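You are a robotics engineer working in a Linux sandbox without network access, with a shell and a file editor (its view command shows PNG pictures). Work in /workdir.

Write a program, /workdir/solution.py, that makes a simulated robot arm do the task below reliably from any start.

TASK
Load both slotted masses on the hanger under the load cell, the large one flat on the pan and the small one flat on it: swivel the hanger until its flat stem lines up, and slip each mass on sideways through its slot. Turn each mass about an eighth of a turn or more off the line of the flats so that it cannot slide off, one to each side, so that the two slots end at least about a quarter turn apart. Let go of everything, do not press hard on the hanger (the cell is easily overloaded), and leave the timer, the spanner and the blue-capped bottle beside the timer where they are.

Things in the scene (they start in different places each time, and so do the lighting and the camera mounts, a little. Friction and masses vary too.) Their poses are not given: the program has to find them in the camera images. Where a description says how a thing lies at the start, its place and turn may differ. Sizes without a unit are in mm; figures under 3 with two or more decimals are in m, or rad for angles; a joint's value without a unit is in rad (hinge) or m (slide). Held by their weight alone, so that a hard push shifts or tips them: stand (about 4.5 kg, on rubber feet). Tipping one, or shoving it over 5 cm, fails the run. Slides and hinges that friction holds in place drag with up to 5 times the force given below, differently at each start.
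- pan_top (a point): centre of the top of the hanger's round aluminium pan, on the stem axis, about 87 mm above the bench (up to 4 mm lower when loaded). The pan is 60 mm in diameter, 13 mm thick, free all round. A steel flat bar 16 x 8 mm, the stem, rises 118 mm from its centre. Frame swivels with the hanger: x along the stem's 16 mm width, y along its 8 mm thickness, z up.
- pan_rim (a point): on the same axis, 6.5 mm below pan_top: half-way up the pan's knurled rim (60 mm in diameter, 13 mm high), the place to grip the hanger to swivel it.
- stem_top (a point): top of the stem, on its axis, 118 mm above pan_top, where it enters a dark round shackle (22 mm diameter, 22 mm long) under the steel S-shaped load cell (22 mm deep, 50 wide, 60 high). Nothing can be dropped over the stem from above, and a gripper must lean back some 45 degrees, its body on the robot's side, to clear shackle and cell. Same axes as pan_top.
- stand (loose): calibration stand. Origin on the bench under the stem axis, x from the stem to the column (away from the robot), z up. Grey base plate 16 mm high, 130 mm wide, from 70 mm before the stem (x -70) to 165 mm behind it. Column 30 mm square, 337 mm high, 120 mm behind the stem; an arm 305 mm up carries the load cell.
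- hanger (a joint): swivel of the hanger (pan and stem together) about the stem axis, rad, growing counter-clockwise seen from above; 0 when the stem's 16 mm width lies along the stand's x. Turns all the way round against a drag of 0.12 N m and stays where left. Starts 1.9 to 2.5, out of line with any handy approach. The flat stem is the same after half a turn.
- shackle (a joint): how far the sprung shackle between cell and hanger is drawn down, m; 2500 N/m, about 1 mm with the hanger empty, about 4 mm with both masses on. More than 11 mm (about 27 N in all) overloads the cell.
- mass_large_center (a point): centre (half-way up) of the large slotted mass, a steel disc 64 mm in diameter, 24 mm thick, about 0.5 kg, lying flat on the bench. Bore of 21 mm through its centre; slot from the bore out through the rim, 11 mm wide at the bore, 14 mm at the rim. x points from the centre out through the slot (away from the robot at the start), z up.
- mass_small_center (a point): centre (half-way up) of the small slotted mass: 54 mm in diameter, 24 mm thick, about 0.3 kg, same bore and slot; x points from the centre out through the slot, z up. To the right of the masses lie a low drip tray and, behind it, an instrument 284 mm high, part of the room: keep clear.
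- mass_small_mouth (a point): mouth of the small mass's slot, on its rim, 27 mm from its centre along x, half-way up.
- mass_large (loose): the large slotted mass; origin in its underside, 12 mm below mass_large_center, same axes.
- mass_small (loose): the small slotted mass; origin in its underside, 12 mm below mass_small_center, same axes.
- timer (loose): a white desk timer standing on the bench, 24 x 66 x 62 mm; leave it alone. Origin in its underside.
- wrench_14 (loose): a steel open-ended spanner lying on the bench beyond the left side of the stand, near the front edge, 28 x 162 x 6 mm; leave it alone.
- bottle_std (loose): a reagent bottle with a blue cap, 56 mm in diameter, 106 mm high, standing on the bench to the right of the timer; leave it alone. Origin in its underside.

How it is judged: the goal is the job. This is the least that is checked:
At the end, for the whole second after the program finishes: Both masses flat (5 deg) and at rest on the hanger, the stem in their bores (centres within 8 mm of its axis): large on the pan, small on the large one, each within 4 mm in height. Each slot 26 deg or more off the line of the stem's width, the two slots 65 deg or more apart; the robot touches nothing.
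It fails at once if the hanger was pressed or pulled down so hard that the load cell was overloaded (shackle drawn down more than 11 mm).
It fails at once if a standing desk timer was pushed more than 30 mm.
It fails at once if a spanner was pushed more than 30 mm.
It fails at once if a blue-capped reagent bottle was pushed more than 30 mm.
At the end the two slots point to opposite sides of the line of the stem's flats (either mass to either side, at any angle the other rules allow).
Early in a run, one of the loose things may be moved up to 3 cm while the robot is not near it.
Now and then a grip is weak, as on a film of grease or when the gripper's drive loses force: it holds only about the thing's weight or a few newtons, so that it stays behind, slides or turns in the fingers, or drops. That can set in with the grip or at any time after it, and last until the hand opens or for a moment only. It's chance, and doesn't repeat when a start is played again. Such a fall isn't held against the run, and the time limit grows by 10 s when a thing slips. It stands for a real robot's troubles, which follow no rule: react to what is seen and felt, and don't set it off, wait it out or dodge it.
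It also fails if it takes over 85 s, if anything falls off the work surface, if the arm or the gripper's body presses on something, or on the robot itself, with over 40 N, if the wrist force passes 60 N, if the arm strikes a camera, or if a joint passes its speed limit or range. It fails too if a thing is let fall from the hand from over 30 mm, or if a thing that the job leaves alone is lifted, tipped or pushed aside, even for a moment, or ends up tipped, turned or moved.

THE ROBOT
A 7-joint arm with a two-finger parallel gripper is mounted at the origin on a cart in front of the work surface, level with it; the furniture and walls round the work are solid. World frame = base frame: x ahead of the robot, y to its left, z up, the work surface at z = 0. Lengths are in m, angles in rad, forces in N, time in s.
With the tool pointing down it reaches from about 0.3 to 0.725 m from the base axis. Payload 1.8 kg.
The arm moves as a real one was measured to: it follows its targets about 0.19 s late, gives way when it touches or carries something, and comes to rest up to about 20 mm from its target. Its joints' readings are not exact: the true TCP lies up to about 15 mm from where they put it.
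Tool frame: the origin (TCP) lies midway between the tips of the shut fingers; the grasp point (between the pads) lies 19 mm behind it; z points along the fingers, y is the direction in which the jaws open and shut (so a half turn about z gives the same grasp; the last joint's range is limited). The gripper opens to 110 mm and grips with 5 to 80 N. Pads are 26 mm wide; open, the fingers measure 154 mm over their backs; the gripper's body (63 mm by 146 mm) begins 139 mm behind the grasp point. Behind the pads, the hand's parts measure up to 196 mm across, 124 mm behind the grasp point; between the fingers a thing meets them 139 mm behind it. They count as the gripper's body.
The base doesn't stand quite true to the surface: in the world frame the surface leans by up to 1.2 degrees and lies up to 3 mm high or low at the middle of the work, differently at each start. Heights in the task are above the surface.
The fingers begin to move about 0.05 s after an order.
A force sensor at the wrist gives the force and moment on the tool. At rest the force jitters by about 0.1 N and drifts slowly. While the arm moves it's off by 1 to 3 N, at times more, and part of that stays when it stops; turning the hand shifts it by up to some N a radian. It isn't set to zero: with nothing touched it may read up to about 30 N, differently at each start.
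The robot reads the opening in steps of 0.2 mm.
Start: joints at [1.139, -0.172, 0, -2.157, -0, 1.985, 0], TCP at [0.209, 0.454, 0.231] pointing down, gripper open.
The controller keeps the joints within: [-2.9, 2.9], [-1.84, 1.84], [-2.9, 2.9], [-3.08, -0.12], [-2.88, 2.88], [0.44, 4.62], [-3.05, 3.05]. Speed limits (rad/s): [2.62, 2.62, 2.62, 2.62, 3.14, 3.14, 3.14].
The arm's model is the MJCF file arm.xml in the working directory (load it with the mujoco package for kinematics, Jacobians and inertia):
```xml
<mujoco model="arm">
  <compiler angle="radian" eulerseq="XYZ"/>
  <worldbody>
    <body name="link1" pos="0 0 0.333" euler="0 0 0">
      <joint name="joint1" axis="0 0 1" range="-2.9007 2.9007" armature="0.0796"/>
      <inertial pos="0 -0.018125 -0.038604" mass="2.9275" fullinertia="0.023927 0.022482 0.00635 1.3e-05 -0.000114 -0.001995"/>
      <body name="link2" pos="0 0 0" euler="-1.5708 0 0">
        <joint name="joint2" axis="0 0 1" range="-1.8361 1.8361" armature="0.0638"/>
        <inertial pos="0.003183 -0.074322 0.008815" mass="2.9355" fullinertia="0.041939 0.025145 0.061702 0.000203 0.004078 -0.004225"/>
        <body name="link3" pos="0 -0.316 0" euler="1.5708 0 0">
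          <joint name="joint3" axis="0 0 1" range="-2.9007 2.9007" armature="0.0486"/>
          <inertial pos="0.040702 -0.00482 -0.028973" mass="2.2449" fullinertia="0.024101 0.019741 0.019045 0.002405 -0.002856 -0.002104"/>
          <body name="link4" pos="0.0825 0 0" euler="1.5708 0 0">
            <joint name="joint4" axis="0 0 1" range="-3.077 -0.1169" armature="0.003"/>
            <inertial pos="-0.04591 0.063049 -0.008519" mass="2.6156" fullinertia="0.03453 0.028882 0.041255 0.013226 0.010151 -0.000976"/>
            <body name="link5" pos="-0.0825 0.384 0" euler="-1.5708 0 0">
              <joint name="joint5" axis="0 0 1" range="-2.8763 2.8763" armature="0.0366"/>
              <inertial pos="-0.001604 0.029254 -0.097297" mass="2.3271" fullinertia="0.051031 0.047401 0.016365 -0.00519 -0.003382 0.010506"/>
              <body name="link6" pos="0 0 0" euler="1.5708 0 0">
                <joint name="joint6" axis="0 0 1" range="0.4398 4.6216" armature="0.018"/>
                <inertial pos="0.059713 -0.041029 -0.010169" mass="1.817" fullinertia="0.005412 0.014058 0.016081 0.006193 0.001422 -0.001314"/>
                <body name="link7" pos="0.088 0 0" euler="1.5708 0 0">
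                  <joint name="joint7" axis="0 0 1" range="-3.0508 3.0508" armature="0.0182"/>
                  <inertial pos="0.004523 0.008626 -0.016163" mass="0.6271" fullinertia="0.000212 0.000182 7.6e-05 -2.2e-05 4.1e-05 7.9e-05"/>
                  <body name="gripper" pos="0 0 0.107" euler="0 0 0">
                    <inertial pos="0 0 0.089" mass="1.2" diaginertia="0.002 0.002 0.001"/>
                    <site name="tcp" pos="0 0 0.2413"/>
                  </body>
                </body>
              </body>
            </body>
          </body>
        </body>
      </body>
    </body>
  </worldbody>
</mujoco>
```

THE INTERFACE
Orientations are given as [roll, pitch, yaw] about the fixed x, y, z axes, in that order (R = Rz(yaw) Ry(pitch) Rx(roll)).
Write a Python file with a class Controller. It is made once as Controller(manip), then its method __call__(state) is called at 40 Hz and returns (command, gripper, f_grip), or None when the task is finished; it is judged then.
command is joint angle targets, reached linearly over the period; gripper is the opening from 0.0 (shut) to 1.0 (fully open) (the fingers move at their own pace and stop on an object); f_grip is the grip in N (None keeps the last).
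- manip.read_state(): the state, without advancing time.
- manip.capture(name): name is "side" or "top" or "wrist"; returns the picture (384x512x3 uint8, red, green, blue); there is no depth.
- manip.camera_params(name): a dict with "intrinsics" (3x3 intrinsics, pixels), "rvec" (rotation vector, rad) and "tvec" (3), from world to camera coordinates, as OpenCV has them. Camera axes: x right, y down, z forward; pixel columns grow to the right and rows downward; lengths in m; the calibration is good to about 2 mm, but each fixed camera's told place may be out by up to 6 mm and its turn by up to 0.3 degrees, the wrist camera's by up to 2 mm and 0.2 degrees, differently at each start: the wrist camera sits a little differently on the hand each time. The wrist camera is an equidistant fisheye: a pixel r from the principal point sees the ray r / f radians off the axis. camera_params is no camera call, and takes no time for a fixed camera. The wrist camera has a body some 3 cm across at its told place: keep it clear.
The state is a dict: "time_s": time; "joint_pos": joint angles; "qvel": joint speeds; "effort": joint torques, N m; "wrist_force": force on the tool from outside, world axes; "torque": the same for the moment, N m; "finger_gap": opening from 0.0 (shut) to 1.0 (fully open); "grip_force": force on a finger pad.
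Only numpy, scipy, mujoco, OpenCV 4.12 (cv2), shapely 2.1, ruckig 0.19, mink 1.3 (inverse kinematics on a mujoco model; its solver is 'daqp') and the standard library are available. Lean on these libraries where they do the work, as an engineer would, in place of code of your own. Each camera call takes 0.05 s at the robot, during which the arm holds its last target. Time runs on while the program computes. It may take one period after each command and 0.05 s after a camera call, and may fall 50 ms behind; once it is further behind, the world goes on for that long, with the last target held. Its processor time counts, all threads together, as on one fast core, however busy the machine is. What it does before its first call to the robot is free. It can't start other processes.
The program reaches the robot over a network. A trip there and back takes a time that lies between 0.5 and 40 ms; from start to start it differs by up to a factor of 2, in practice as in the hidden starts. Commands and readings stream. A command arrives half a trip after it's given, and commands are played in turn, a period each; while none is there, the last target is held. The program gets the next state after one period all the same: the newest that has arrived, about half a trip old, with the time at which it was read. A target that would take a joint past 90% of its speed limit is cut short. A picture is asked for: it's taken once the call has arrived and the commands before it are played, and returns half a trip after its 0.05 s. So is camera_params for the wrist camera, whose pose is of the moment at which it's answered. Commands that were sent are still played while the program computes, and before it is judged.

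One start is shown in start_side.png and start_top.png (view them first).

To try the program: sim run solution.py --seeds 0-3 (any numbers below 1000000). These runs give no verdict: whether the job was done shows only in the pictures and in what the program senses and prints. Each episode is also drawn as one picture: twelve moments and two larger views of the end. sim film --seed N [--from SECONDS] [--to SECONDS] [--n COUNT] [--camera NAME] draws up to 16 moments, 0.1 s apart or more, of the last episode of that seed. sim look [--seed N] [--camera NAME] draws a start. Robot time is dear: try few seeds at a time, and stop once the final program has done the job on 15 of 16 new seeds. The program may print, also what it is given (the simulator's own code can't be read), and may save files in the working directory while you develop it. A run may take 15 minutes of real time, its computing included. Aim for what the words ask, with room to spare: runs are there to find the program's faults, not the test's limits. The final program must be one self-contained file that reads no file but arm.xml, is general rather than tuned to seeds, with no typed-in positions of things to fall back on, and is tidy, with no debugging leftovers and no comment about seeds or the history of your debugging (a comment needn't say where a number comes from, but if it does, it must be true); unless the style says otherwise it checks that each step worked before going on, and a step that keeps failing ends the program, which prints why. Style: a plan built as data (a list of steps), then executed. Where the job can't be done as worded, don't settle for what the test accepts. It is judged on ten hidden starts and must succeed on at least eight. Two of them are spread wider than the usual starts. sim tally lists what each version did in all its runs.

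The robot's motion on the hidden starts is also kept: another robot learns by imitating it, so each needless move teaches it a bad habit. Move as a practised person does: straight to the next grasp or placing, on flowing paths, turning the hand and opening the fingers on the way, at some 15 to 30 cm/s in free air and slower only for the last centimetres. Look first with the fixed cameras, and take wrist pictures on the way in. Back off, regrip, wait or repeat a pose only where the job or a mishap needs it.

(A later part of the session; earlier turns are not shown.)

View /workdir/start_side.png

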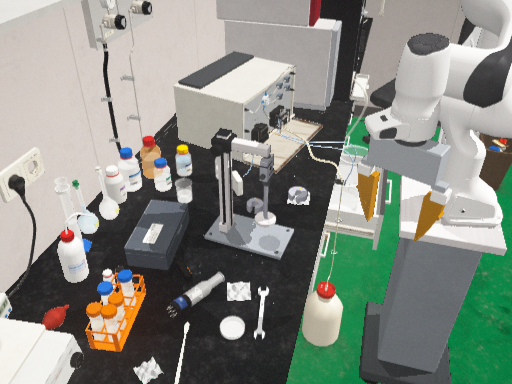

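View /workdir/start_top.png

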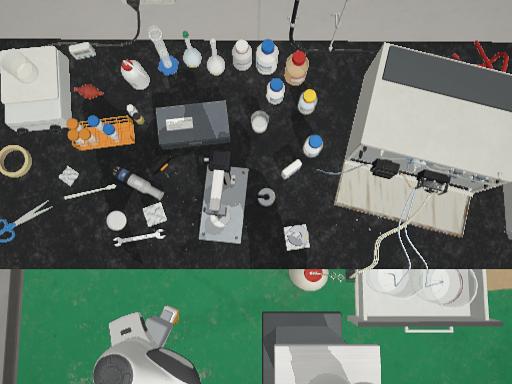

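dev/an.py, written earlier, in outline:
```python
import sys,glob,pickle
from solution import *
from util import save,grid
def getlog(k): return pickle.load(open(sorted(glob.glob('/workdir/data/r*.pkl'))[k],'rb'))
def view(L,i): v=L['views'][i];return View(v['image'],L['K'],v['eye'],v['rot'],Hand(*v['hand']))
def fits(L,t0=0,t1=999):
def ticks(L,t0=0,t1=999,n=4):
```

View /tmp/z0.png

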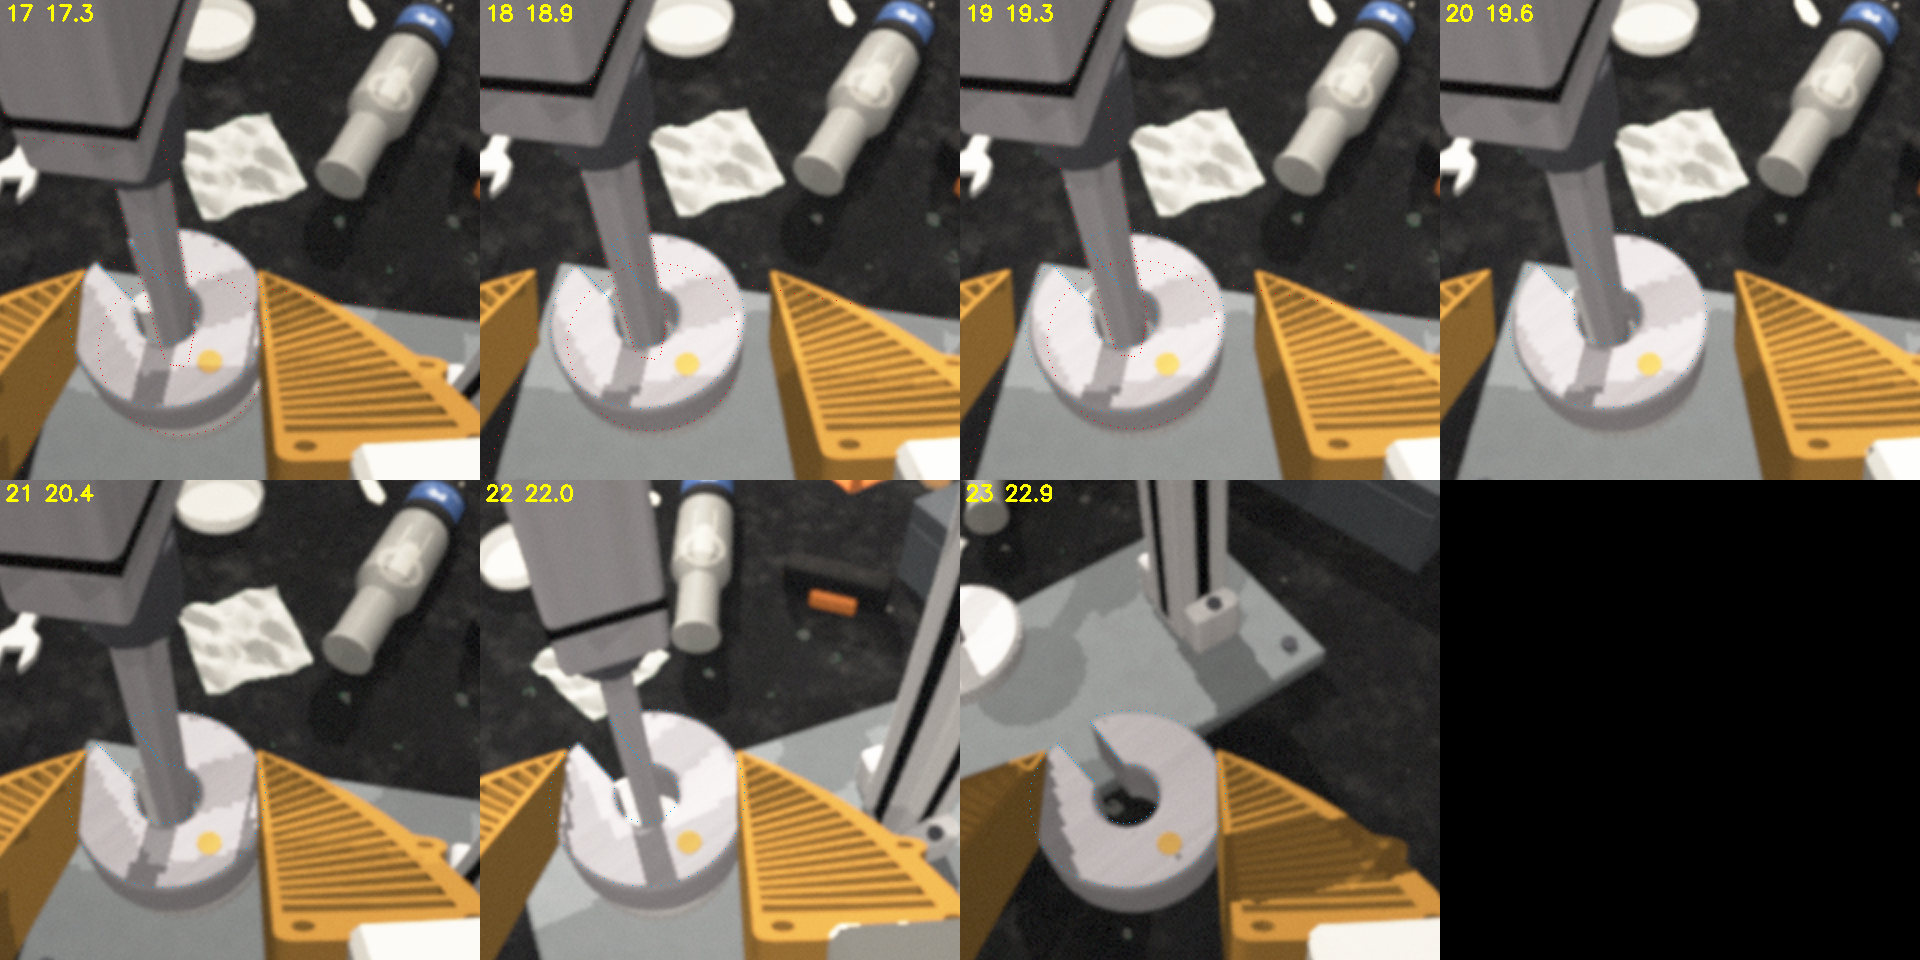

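```bash
cd /workdir/dev; cat > st1.py <<'E'
from an import *
for k in range(-11,0):
    L=getlog(k);print('---',k)
    for i,kind,p,s,sup,e in L['fits']:
        v=L['views'][i]
        if kind=='stand' and v['step'][:4] in('line','twis','set ') :
            m=[f for f in L['fits'] if f[0]==i and f[1]!='stand']
            tcp,R,_=v['hand'];yaw=np.arctan2(R[0,1],-R[1,1])
            print(i,'%-22s'%v['step'],'yaw %3.0f'%((yaw-p[3])/DEG),p[:3]*1e3,p[3:]/DEG,'sig',s[:3]*1e3,' '.join('%s:%.1f'%(a[:6],b) for a,b in sup.items()), 'massz %.1f'%((m[-1][2][2]-p[2]-(0.024 if m[-1][1]=='small' else 0)+e['sag'])*1e3) if m and v['step'][:3]=='set' else '')
E
python st1.py
python -c "
from an import *
L=getlog(-1);o=[]
for i in (12,17):
    v=view(L,i);k=3;im=cv2.resize(v.image,None,fx=k,fy=k,interpolation=cv2.INTER_CUBIC)
    for j,kind,p,s,sup,e in L['fits']:
        if j==i and kind=='stand':
            for u in v.project(placed(stand_edges(p,v.eye,e['sag']),p)[0]): cv2.circle(im,tuple(((u+.5)*k-.5).round().astype(int).tolist()),1,(255,0,0),-1)
    o.append(im[:900,300:1300])
save('/tmp/z0.png',np.hstack(o))"
```

View /tmp/z0.png

```text
--- -11
8 line up the large mass yaw  52 [534.4 358.1  -2.4] [ 1.4 -0.3 -1.3 92.4] sig [0.3 0.6 0.7] cell f:1.0 pan:1.0 plate:1.0 stem:0.9 stem f:0.8 
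13 twist the large mass   yaw 102 [537.2 358.   -2.7] [ 1.  -0.6 -1.8 96.6] sig [0.5 0.7 1. ] cell:0.8 cell f:1.0 plate:0.9 stem:0.8 
14 set down the large mass yaw 102 [536.9 357.8  -2.9] [ 1.1 -0.6 -1.7 97. ] sig [0.4 0.6 0.8] cell:0.8 cell f:0.9 plate:0.9 stem:0.9 massz 89.2
19 line up the small mass yaw  79 [536.  356.4  -3.4] [ 1.1 -0.4 -1.3 96.4] sig [0.3 0.7 0.8] cell:0.9 cell f:0.8 plate:1.0 stem:0.8 
24 twist the small mass   yaw  30 [536.  359.3   1.1] [ 1.5 -0.3 -1.6 95.5] sig [0.4 0.7 0.7] cell:1.0 cell f:0.9 plate:0.8 stem:0.1 
25 set down the small mass yaw  29 [535.7 359.6   1.3] [ 1.5 -0.3 -1.6 94.8] sig [0.3 0.3 0.5] cell:1.0 cell f:1.0 plate:0.9 stem:0.3 massz 87.4
--- -10
9 line up the large mass yaw  48 [552.3 265.2   3.6] [-3.4 -0.5  0.9 82.8] sig [0.3 0.6 0.8] cell f:1.0 pan:0.7 plate:1.0 stem:1.0 stem f:0.9 
14 twist the large mass   yaw  95 [553.3 262.8   4.2] [-3.1 -0.8  0.9 82.1] sig [0.8 1.2 1.4] cell:1.0 cell f:1.0 plate:0.9 stem:0.5 
15 set down the large mass yaw  96 [554.8 263.5   2.8] [-3.4 -0.9  0.5 85.2] sig [0.4 0.8 1.1] cell:1.0 cell f:1.0 pan:0.2 plate:1.0 stem:0.8 massz 89.1
20 line up the small mass yaw  86 [553.9 262.    2.3] [-3.4 -0.8  0.7 85.3] sig [0.2 0.6 0.7] cell:0.9 cell f:1.0 plate:1.0 stem:0.9 
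25 twist the small mass   yaw  38 [553.2 263.9   6. ] [-3.1 -0.6  0.6 83. ] sig [0.4 0.6 0.6] cell:1.0 cell f:1.0 plate:0.9 stem:0.7 
26 set down the small mass yaw  38 [552.9 264.3   6.2] [-3.3 -0.5  0.7 81.3] sig [0.3 0.3 0.5] cell:1.0 cell f:1.0 plate:0.9 stem:0.9 massz 86.9
--- -9
8 line up the large mass yaw  51 [483.9 351.6   3.3] [-10.   -0.8   0.5  79.2] sig [0.3 0.5 0.7] cell f:0.9 pan:0.9 plate:1.0 stem:1.0 stem f:0.7 
13 twist the large mass   yaw 100 [484.2 351.4   2.3] [-10.4  -1.1   0.2  84.3] sig [0.4 1.3 1.5] cell:0.9 cell f:1.0 pan:0.0 plate:0.8 stem:1.0 
14 set down the large mass yaw 100 [484.1 351.    2.8] [-10.2  -1.1   0.2  85. ] sig [0.4 1.  1.2] cell:0.9 cell f:0.9 plate:0.9 stem:1.0 massz 88.0
19 line up the small mass yaw  91 [483.8 350.3   1. ] [-10.1  -1.1   0.5  84.4] sig [0.2 0.6 0.8] cell:0.9 cell f:0.8 plate:1.0 stem:0.9 
24 twist the small mass   yaw  40 [485.8 352.    6.2] [-9.8 -0.8  0.2 82. ] sig [0.3 0.5 0.6] cell:1.0 cell f:0.9 plate:0.8 stem:0.7 
25 set down the small mass yaw  39 [485.5 352.3   6.3] [-9.9 -0.8  0.2 80.6] sig [0.3 0.4 0.5] cell:1.0 cell f:1.0 plate:0.9 stem:0.7 massz 87.7
--- -8
13 line up the large mass yaw  88 [518.4 386.8   1.1] [-5.6  0.2 -0.2 85.8] sig [0.2 0.5 0.7] cell f:1.0 pan:0.9 plate:1.0 stem:0.9 stem f:0.5 
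18 twist the large mass   yaw  41 [520.2 387.7   5.7] [-5.4  0.4 -0.4 84.3] sig [0.4 0.5 0.6] cell:0.9 cell f:1.0 plate:1.0 stem:0.8 
19 set down the large mass yaw  41 [519.9 387.8   5.7] [-5.5  0.5 -0.4 83.3] sig [0.4 0.5 0.6] cell:1.0 cell f:1.0 plate:1.0 stem:1.0 massz 87.1
24 line up the small mass yaw  46 [520.4 387.    3.6] [-5.7  0.5 -0.4 82.8] sig [0.5 0.7 0.9] cell:0.9 cell f:0.9 plate:0.9 stem:0.8 
29 twist the small mass   yaw  95 [519.5 387.3   2.1] [-5.9  0.2 -0.5 88.5] sig [0.4 0.9 1.1] cell:1.0 cell f:1.0 plate:0.5 stem:0.9 
30 twist the small mass   yaw 100 [519.5 387.2   1.8] [-5.7  0.2 -0.5 90.4] sig [0.6 1.1 1.4] cell:0.9 cell f:1.0 plate:0.4 stem:1.0 
31 set down the small mass yaw 101 [519.2 387.    1.7] [-5.7  0.1 -0.5 90.8] sig [0.5 1.2 1.6] cell:1.0 cell f:1.0 plate:0.6 stem:1.0 massz 87.9
--- -7
8 line up the large mass yaw  76 [568.2 265.9  -0.2] [-8.5 -0.3  0.8 80.1] sig [0.3 0.6 0.8] cell f:1.0 pan:0.8 plate:1.0 stem:1.0 
13 twist the large mass   yaw  28 [570.4 269.3   4.5] [-8.3 -0.2  0.4 80.7] sig [0.4 0.4 0.5] cell:1.0 cell f:1.0 pan:1.0 plate:1.0 stem:0.7 
14 set down the large mass yaw  27 [570.5 269.7   4.3] [-8.4 -0.2  0.4 80.4] sig [0.4 0.3 0.5] cell:1.0 cell f:1.0 plate:1.0 stem:0.7 massz 87.1
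19 line up the small mass yaw  48 [568.8 267.    1.5] [-8.5 -0.2  0.7 81.1] sig [0.5 0.6 0.9] cell:0.9 cell f:1.0 plate:1.0 stem:0.8 
24 twist the small mass   yaw  97 [569.9 266.    0.5] [-8.9 -0.5  0.4 84.4] sig [0.5 0.6 1.1] cell:0.9 cell f:0.9 plate:0.6 stem:0.9 
25 set down the small mass yaw  98 [569.7 266.    0.2] [-8.8 -0.5  0.4 84.7] sig [0.4 0.6 1. ] cell:0.9 cell f:1.0 plate:0.8 stem:0.9 massz 88.2
--- -6
12 line up the large mass yaw  49 [489.2 308.2   2.3] [-3.7  0.2 -0.4 85.3] sig [0.9 1.3 1.8] cell f:0.3 pan:0.1 plate:0.1 stem:0.4 stem f:0.2 
12 line up the large mass yaw  49 [506.  323.2   3.5] [-3.7  0.4 -0.3 85.7] sig [0.3 0.6 0.7] cell f:0.9 pan:0.8 plate:1.0 stem:1.0 stem f:0.7 
13 line up the large mass yaw  50 [505.9 323.8   4.2] [-3.7  0.3 -0.4 85.9] sig [0.4 0.6 0.8] cell:0.9 cell f:1.0 pan:0.9 plate:1.0 stem:1.0 stem f:1.0 
18 twist the large mass   yaw 100 [506.6 323.1   2.9] [-3.9  0.1 -0.6 91.8] sig [0.6 1.2 1.4] cell:1.0 cell f:1.0 plate:0.9 stem:0.9 
19 set down the large mass yaw 101 [506.9 322.4   2.9] [-3.9 -0.  -0.7 92.4] sig [0.4 0.7 0.9] cell:1.0 cell f:1.0 plate:0.9 stem:1.0 massz 88.3
24 line up the small mass yaw  94 [506.7 321.7   2.3] [-3.7  0.  -0.5 91.8] sig [0.2 0.6 0.8] cell:0.8 cell f:1.0 plate:1.0 stem:1.0 
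29 twist the small mass   yaw  44 [506.7 323.4   6.1] [-3.7  0.3 -0.6 87.6] sig [0.4 0.6 0.7] cell:1.0 cell f:1.0 plate:0.8 stem:0.5 
30 set down the small mass yaw  44 [506.3 323.7   6.1] [-3.7  0.3 -0.5 85.3] sig [0.3 0.5 0.6] cell:1.0 cell f:1.0 plate:0.9 stem:0.9 massz 87.4
--- -5
8 line up the large mass yaw  88 [550.3 242.2   0.4] [-11.4  -0.1   0.   80.2] sig [0.2 0.5 0.6] cell f:1.0 pan:1.0 plate:1.0 stem:0.9 stem f:0.7 
9 line up the large mass yaw  86 [550.6 243.1   1.4] [-11.5  -0.1   0.1  80.9] sig [0.2 0.5 0.7] cell f:0.5 pan:0.9 plate:1.0 stem:1.0 stem f:1.0 
14 twist the large mass   yaw  39 [550.5 244.7   5. ] [-11.5   0.1  -0.2  79.1] sig [0.3 0.3 0.5] cell:0.9 cell f:1.0 pan:1.0 plate:1.0 stem:0.8 
15 set down the large mass yaw  39 [550.2 245.2   4.9] [-11.6   0.1  -0.1  78.5] sig [0.5 0.5 0.6] cell:1.0 cell f:1.0 plate:1.0 stem:0.8 massz 85.0
20 line up the small mass yaw  52 [550.3 242.9   2.5] [-11.4   0.1  -0.   79.8] sig [0.4 0.6 0.9] cell:0.9 cell f:1.0 plate:1.0 stem:0.8 
21 line up the small mass yaw  50 [550.  244.5   2.9] [-11.6   0.1  -0.   80.3] sig [0.4 0.6 0.8] cell:0.9 cell f:1.0 plate:1.0 stem:0.8 
26 twist the small mass   yaw 100 [549.2 242.5   4.7] [-11.8  -0.1   0.1  79.3] sig [1.2 0.6 1.9] cell:0.2 cell f:0.9 plate:0.6 stem:0.3 
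27 set down the small mass yaw 100 [553.  241.    5.2] [-12.   -0.3  -0.9  76.7] sig [0.5 0.6 1.5] cell:0.3 cell f:0.9 plate:1.0 stem:0.4 massz 83.7
--- -4
8 line up the large mass yaw  87 [492.7 213.7  -5.1] [-10.9  -0.1   0.   78.6] sig [0.2 0.6 0.7] cell f:0.9 pan:0.9 plate:1.0 stem:0.9 stem f:0.7 
13 twist the large mass   yaw  41 [493.4 216.2  -1.2] [-10.9   0.2  -0.   77.2] sig [0.4 0.5 0.6] cell:1.0 cell f:1.0 plate:1.0 stem:0.9 
14 set down the large mass yaw  40 [493.3 216.6  -1.1] [-10.9   0.2  -0.   76.8] sig [0.4 0.4 0.5] cell:1.0 cell f:1.0 pan:0.4 plate:1.0 stem:0.9 massz 87.7
24 line up the small mass yaw  50 [492.1 216.4  -2.4] [-10.9   0.5   0.   76.7] sig [0.6 0.7 1. ] cell:0.6 cell f:0.6 plate:1.0 stem:0.6 
29 twist the small mass   yaw  99 [493.9 211.7  -3.4] [-10.9  -0.3  -0.3  82.4] sig [0.6 0.5 1. ] cell:1.0 cell f:0.9 plate:0.7 stem:0.9 
30 set down the small mass yaw  99 [493.9 211.3  -3.7] [-10.9  -0.4  -0.3  83. ] sig [0.4 0.6 1. ] cell:0.9 cell f:1.0 plate:0.9 stem:0.9 massz 88.1
--- -3
13 line up the large mass yaw  77 [487.  367.4  -0.1] [-10.2  -0.3  -1.   78.9] sig [0.3 0.6 0.8] cell f:1.0 pan:0.9 plate:1.0 stem:0.9 stem f:0.9 
14 line up the large mass yaw  78 [487.1 367.6  -0.1] [-10.2  -0.3  -1.   79.4] sig [0.3 0.6 0.8] cell:1.0 cell f:1.0 pan:0.9 plate:1.0 stem:1.0 stem f:1.0 
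19 twist the large mass   yaw  31 [488.6 370.5   4.9] [-10.   -0.3  -1.6  81. ] sig [0.4 0.4 0.6] cell:0.8 cell f:1.0 pan:1.0 plate:1.0 stem:0.7 
20 set down the large mass yaw  30 [488.  370.7   5. ] [-10.   -0.2  -1.5  79.4] sig [0.5 0.3 0.6] cell:0.7 cell f:1.0 plate:1.0 stem:0.8 massz 88.9
25 line up the small mass yaw  52 [487.3 368.6   1.5] [-10.2  -0.3  -1.2  78.4] sig [0.4 0.6 0.8] cell:0.9 cell f:0.9 plate:1.0 stem:0.9 
26 line up the small mass yaw  50 [487.5 368.9   1.8] [-10.2  -0.3  -1.3  78.1] sig [0.4 0.6 0.8] cell:1.0 cell f:1.0 plate:1.0 stem:0.8 
31 twist the small mass   yaw  99 [487.8 366.6   2. ] [-10.5  -0.6  -1.5  78.2] sig [0.8 0.5 1.8] cell:0.1 cell f:0.9 plate:0.5 stem:0.4 
32 set down the small mass yaw  99 [489.6 365.9   3.1] [-10.6  -1.   -2.   75.4] sig [0.6 0.6 1.9] cell:0.1 cell f:0.6 plate:0.9 stem:0.6 massz 85.9
--- -2
12 line up the large mass yaw  49 [573.  257.3   2.8] [-10.1  -1.2   0.9  77.2] sig [0.4 0.5 0.8] cell f:1.0 pan:0.9 plate:1.0 stem:1.0 stem f:0.7 
17 twist the large mass   yaw  95 [573.6 256.7   2.4] [-10.1  -1.4   0.8  78.8] sig [0.4 1.2 1.3] cell:1.0 cell f:1.0 plate:0.9 stem:0.9 
18 set down the large mass yaw  96 [573.8 256.5   1.8] [-10.1  -1.5   0.6  79.5] sig [0.3 0.9 1.1] cell:1.0 cell f:0.9 plate:1.0 stem:0.9 massz 88.1
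27 line up the small mass yaw  87 [573.6 256.3   0.9] [-10.   -1.5   0.8  78.9] sig [0.3 0.6 0.8] cell f:0.6 plate:1.0 stem:0.9 
27 line up the small mass yaw  87 [573.6 256.3   1. ] [-10.   -1.5   0.8  78.9] sig [0.3 0.6 0.8] cell f:0.7 plate:1.0 stem:1.0 
28 line up the small mass yaw  86 [573.5 255.8   1.2] [-10.   -1.4   0.8  79. ] sig [0.3 0.6 0.8] cell:0.9 cell f:1.0 plate:1.0 stem:0.9 
33 twist the small mass   yaw  35 [574.5 256.9   5.6] [-10.   -1.3   0.6  76.3] sig [0.4 0.5 0.6] cell:1.0 cell f:0.9 plate:0.8 stem:0.8 
34 set down the small mass yaw  34 [574.2 257.3   5.6] [-10.   -1.3   0.6  75.4] sig [0.3 0.3 0.5] cell:1.0 cell f:1.0 plate:1.0 stem:0.7 massz 86.0
--- -1
12 line up the large mass yaw  49 [532.7 372.1   2.7] [-9.5 -1.1 -0.6 79.4] sig [0.4 0.6 0.8] cell f:0.9 pan:0.9 plate:1.0 stem:0.9 stem f:0.7 
17 twist the large mass   yaw 101 [534.5 371.5   8.6] [-11.1  -1.8  -0.9  82.5] sig [0.5 1.  1.3] cell:1.0 cell f:0.5 plate:0.5 stem:0.8 
18 set down the large mass yaw 102 [535.3 371.2   9.5] [-11.9  -2.2  -1.3  83. ] sig [0.5 1.7 1.2] cell:1.0 cell f:0.8 plate:0.6 stem:0.9 massz 77.1
29 line up the large mass yaw  55 [530.8 365.6  11.9] [-12.2  -2.2  -0.6  84.3] sig [0.6 1.  1.3] cell f:0.8 pan:0.2 plate:0.2 stem:0.9 stem f:0.3 
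29 line up the large mass yaw  51 [529.3 363.2   1.5] [-7.6 -1.3 -0.6 83.3] sig [0.3 0.6 0.8] cell:0.9 cell f:0.9 pan:1.0 plate:1.0 stem:1.0 stem f:0.7 
30 line up the large mass yaw  51 [529.1 364.5   2.4] [-7.5 -1.2 -0.6 83. ] sig [0.4 0.6 0.8] cell:0.7 cell f:0.9 pan:1.0 plate:1.0 stem:1.0 stem f:1.0 
35 twist the large mass   yaw 102 [530.3 362.9   8.7] [-9.1 -1.9 -0.8 81.4] sig [0.8 1.8 1.7] cell:0.9 cell f:0.6 plate:0.7 stem:0.4 
36 set down the large mass yaw 103 [531.4 363.1   9.3] [-9.7 -2.2 -1.2 84.3] sig [0.7 1.9 1.6] cell:1.0 cell f:0.8 plate:0.5 stem:0.9 massz 78.8
```

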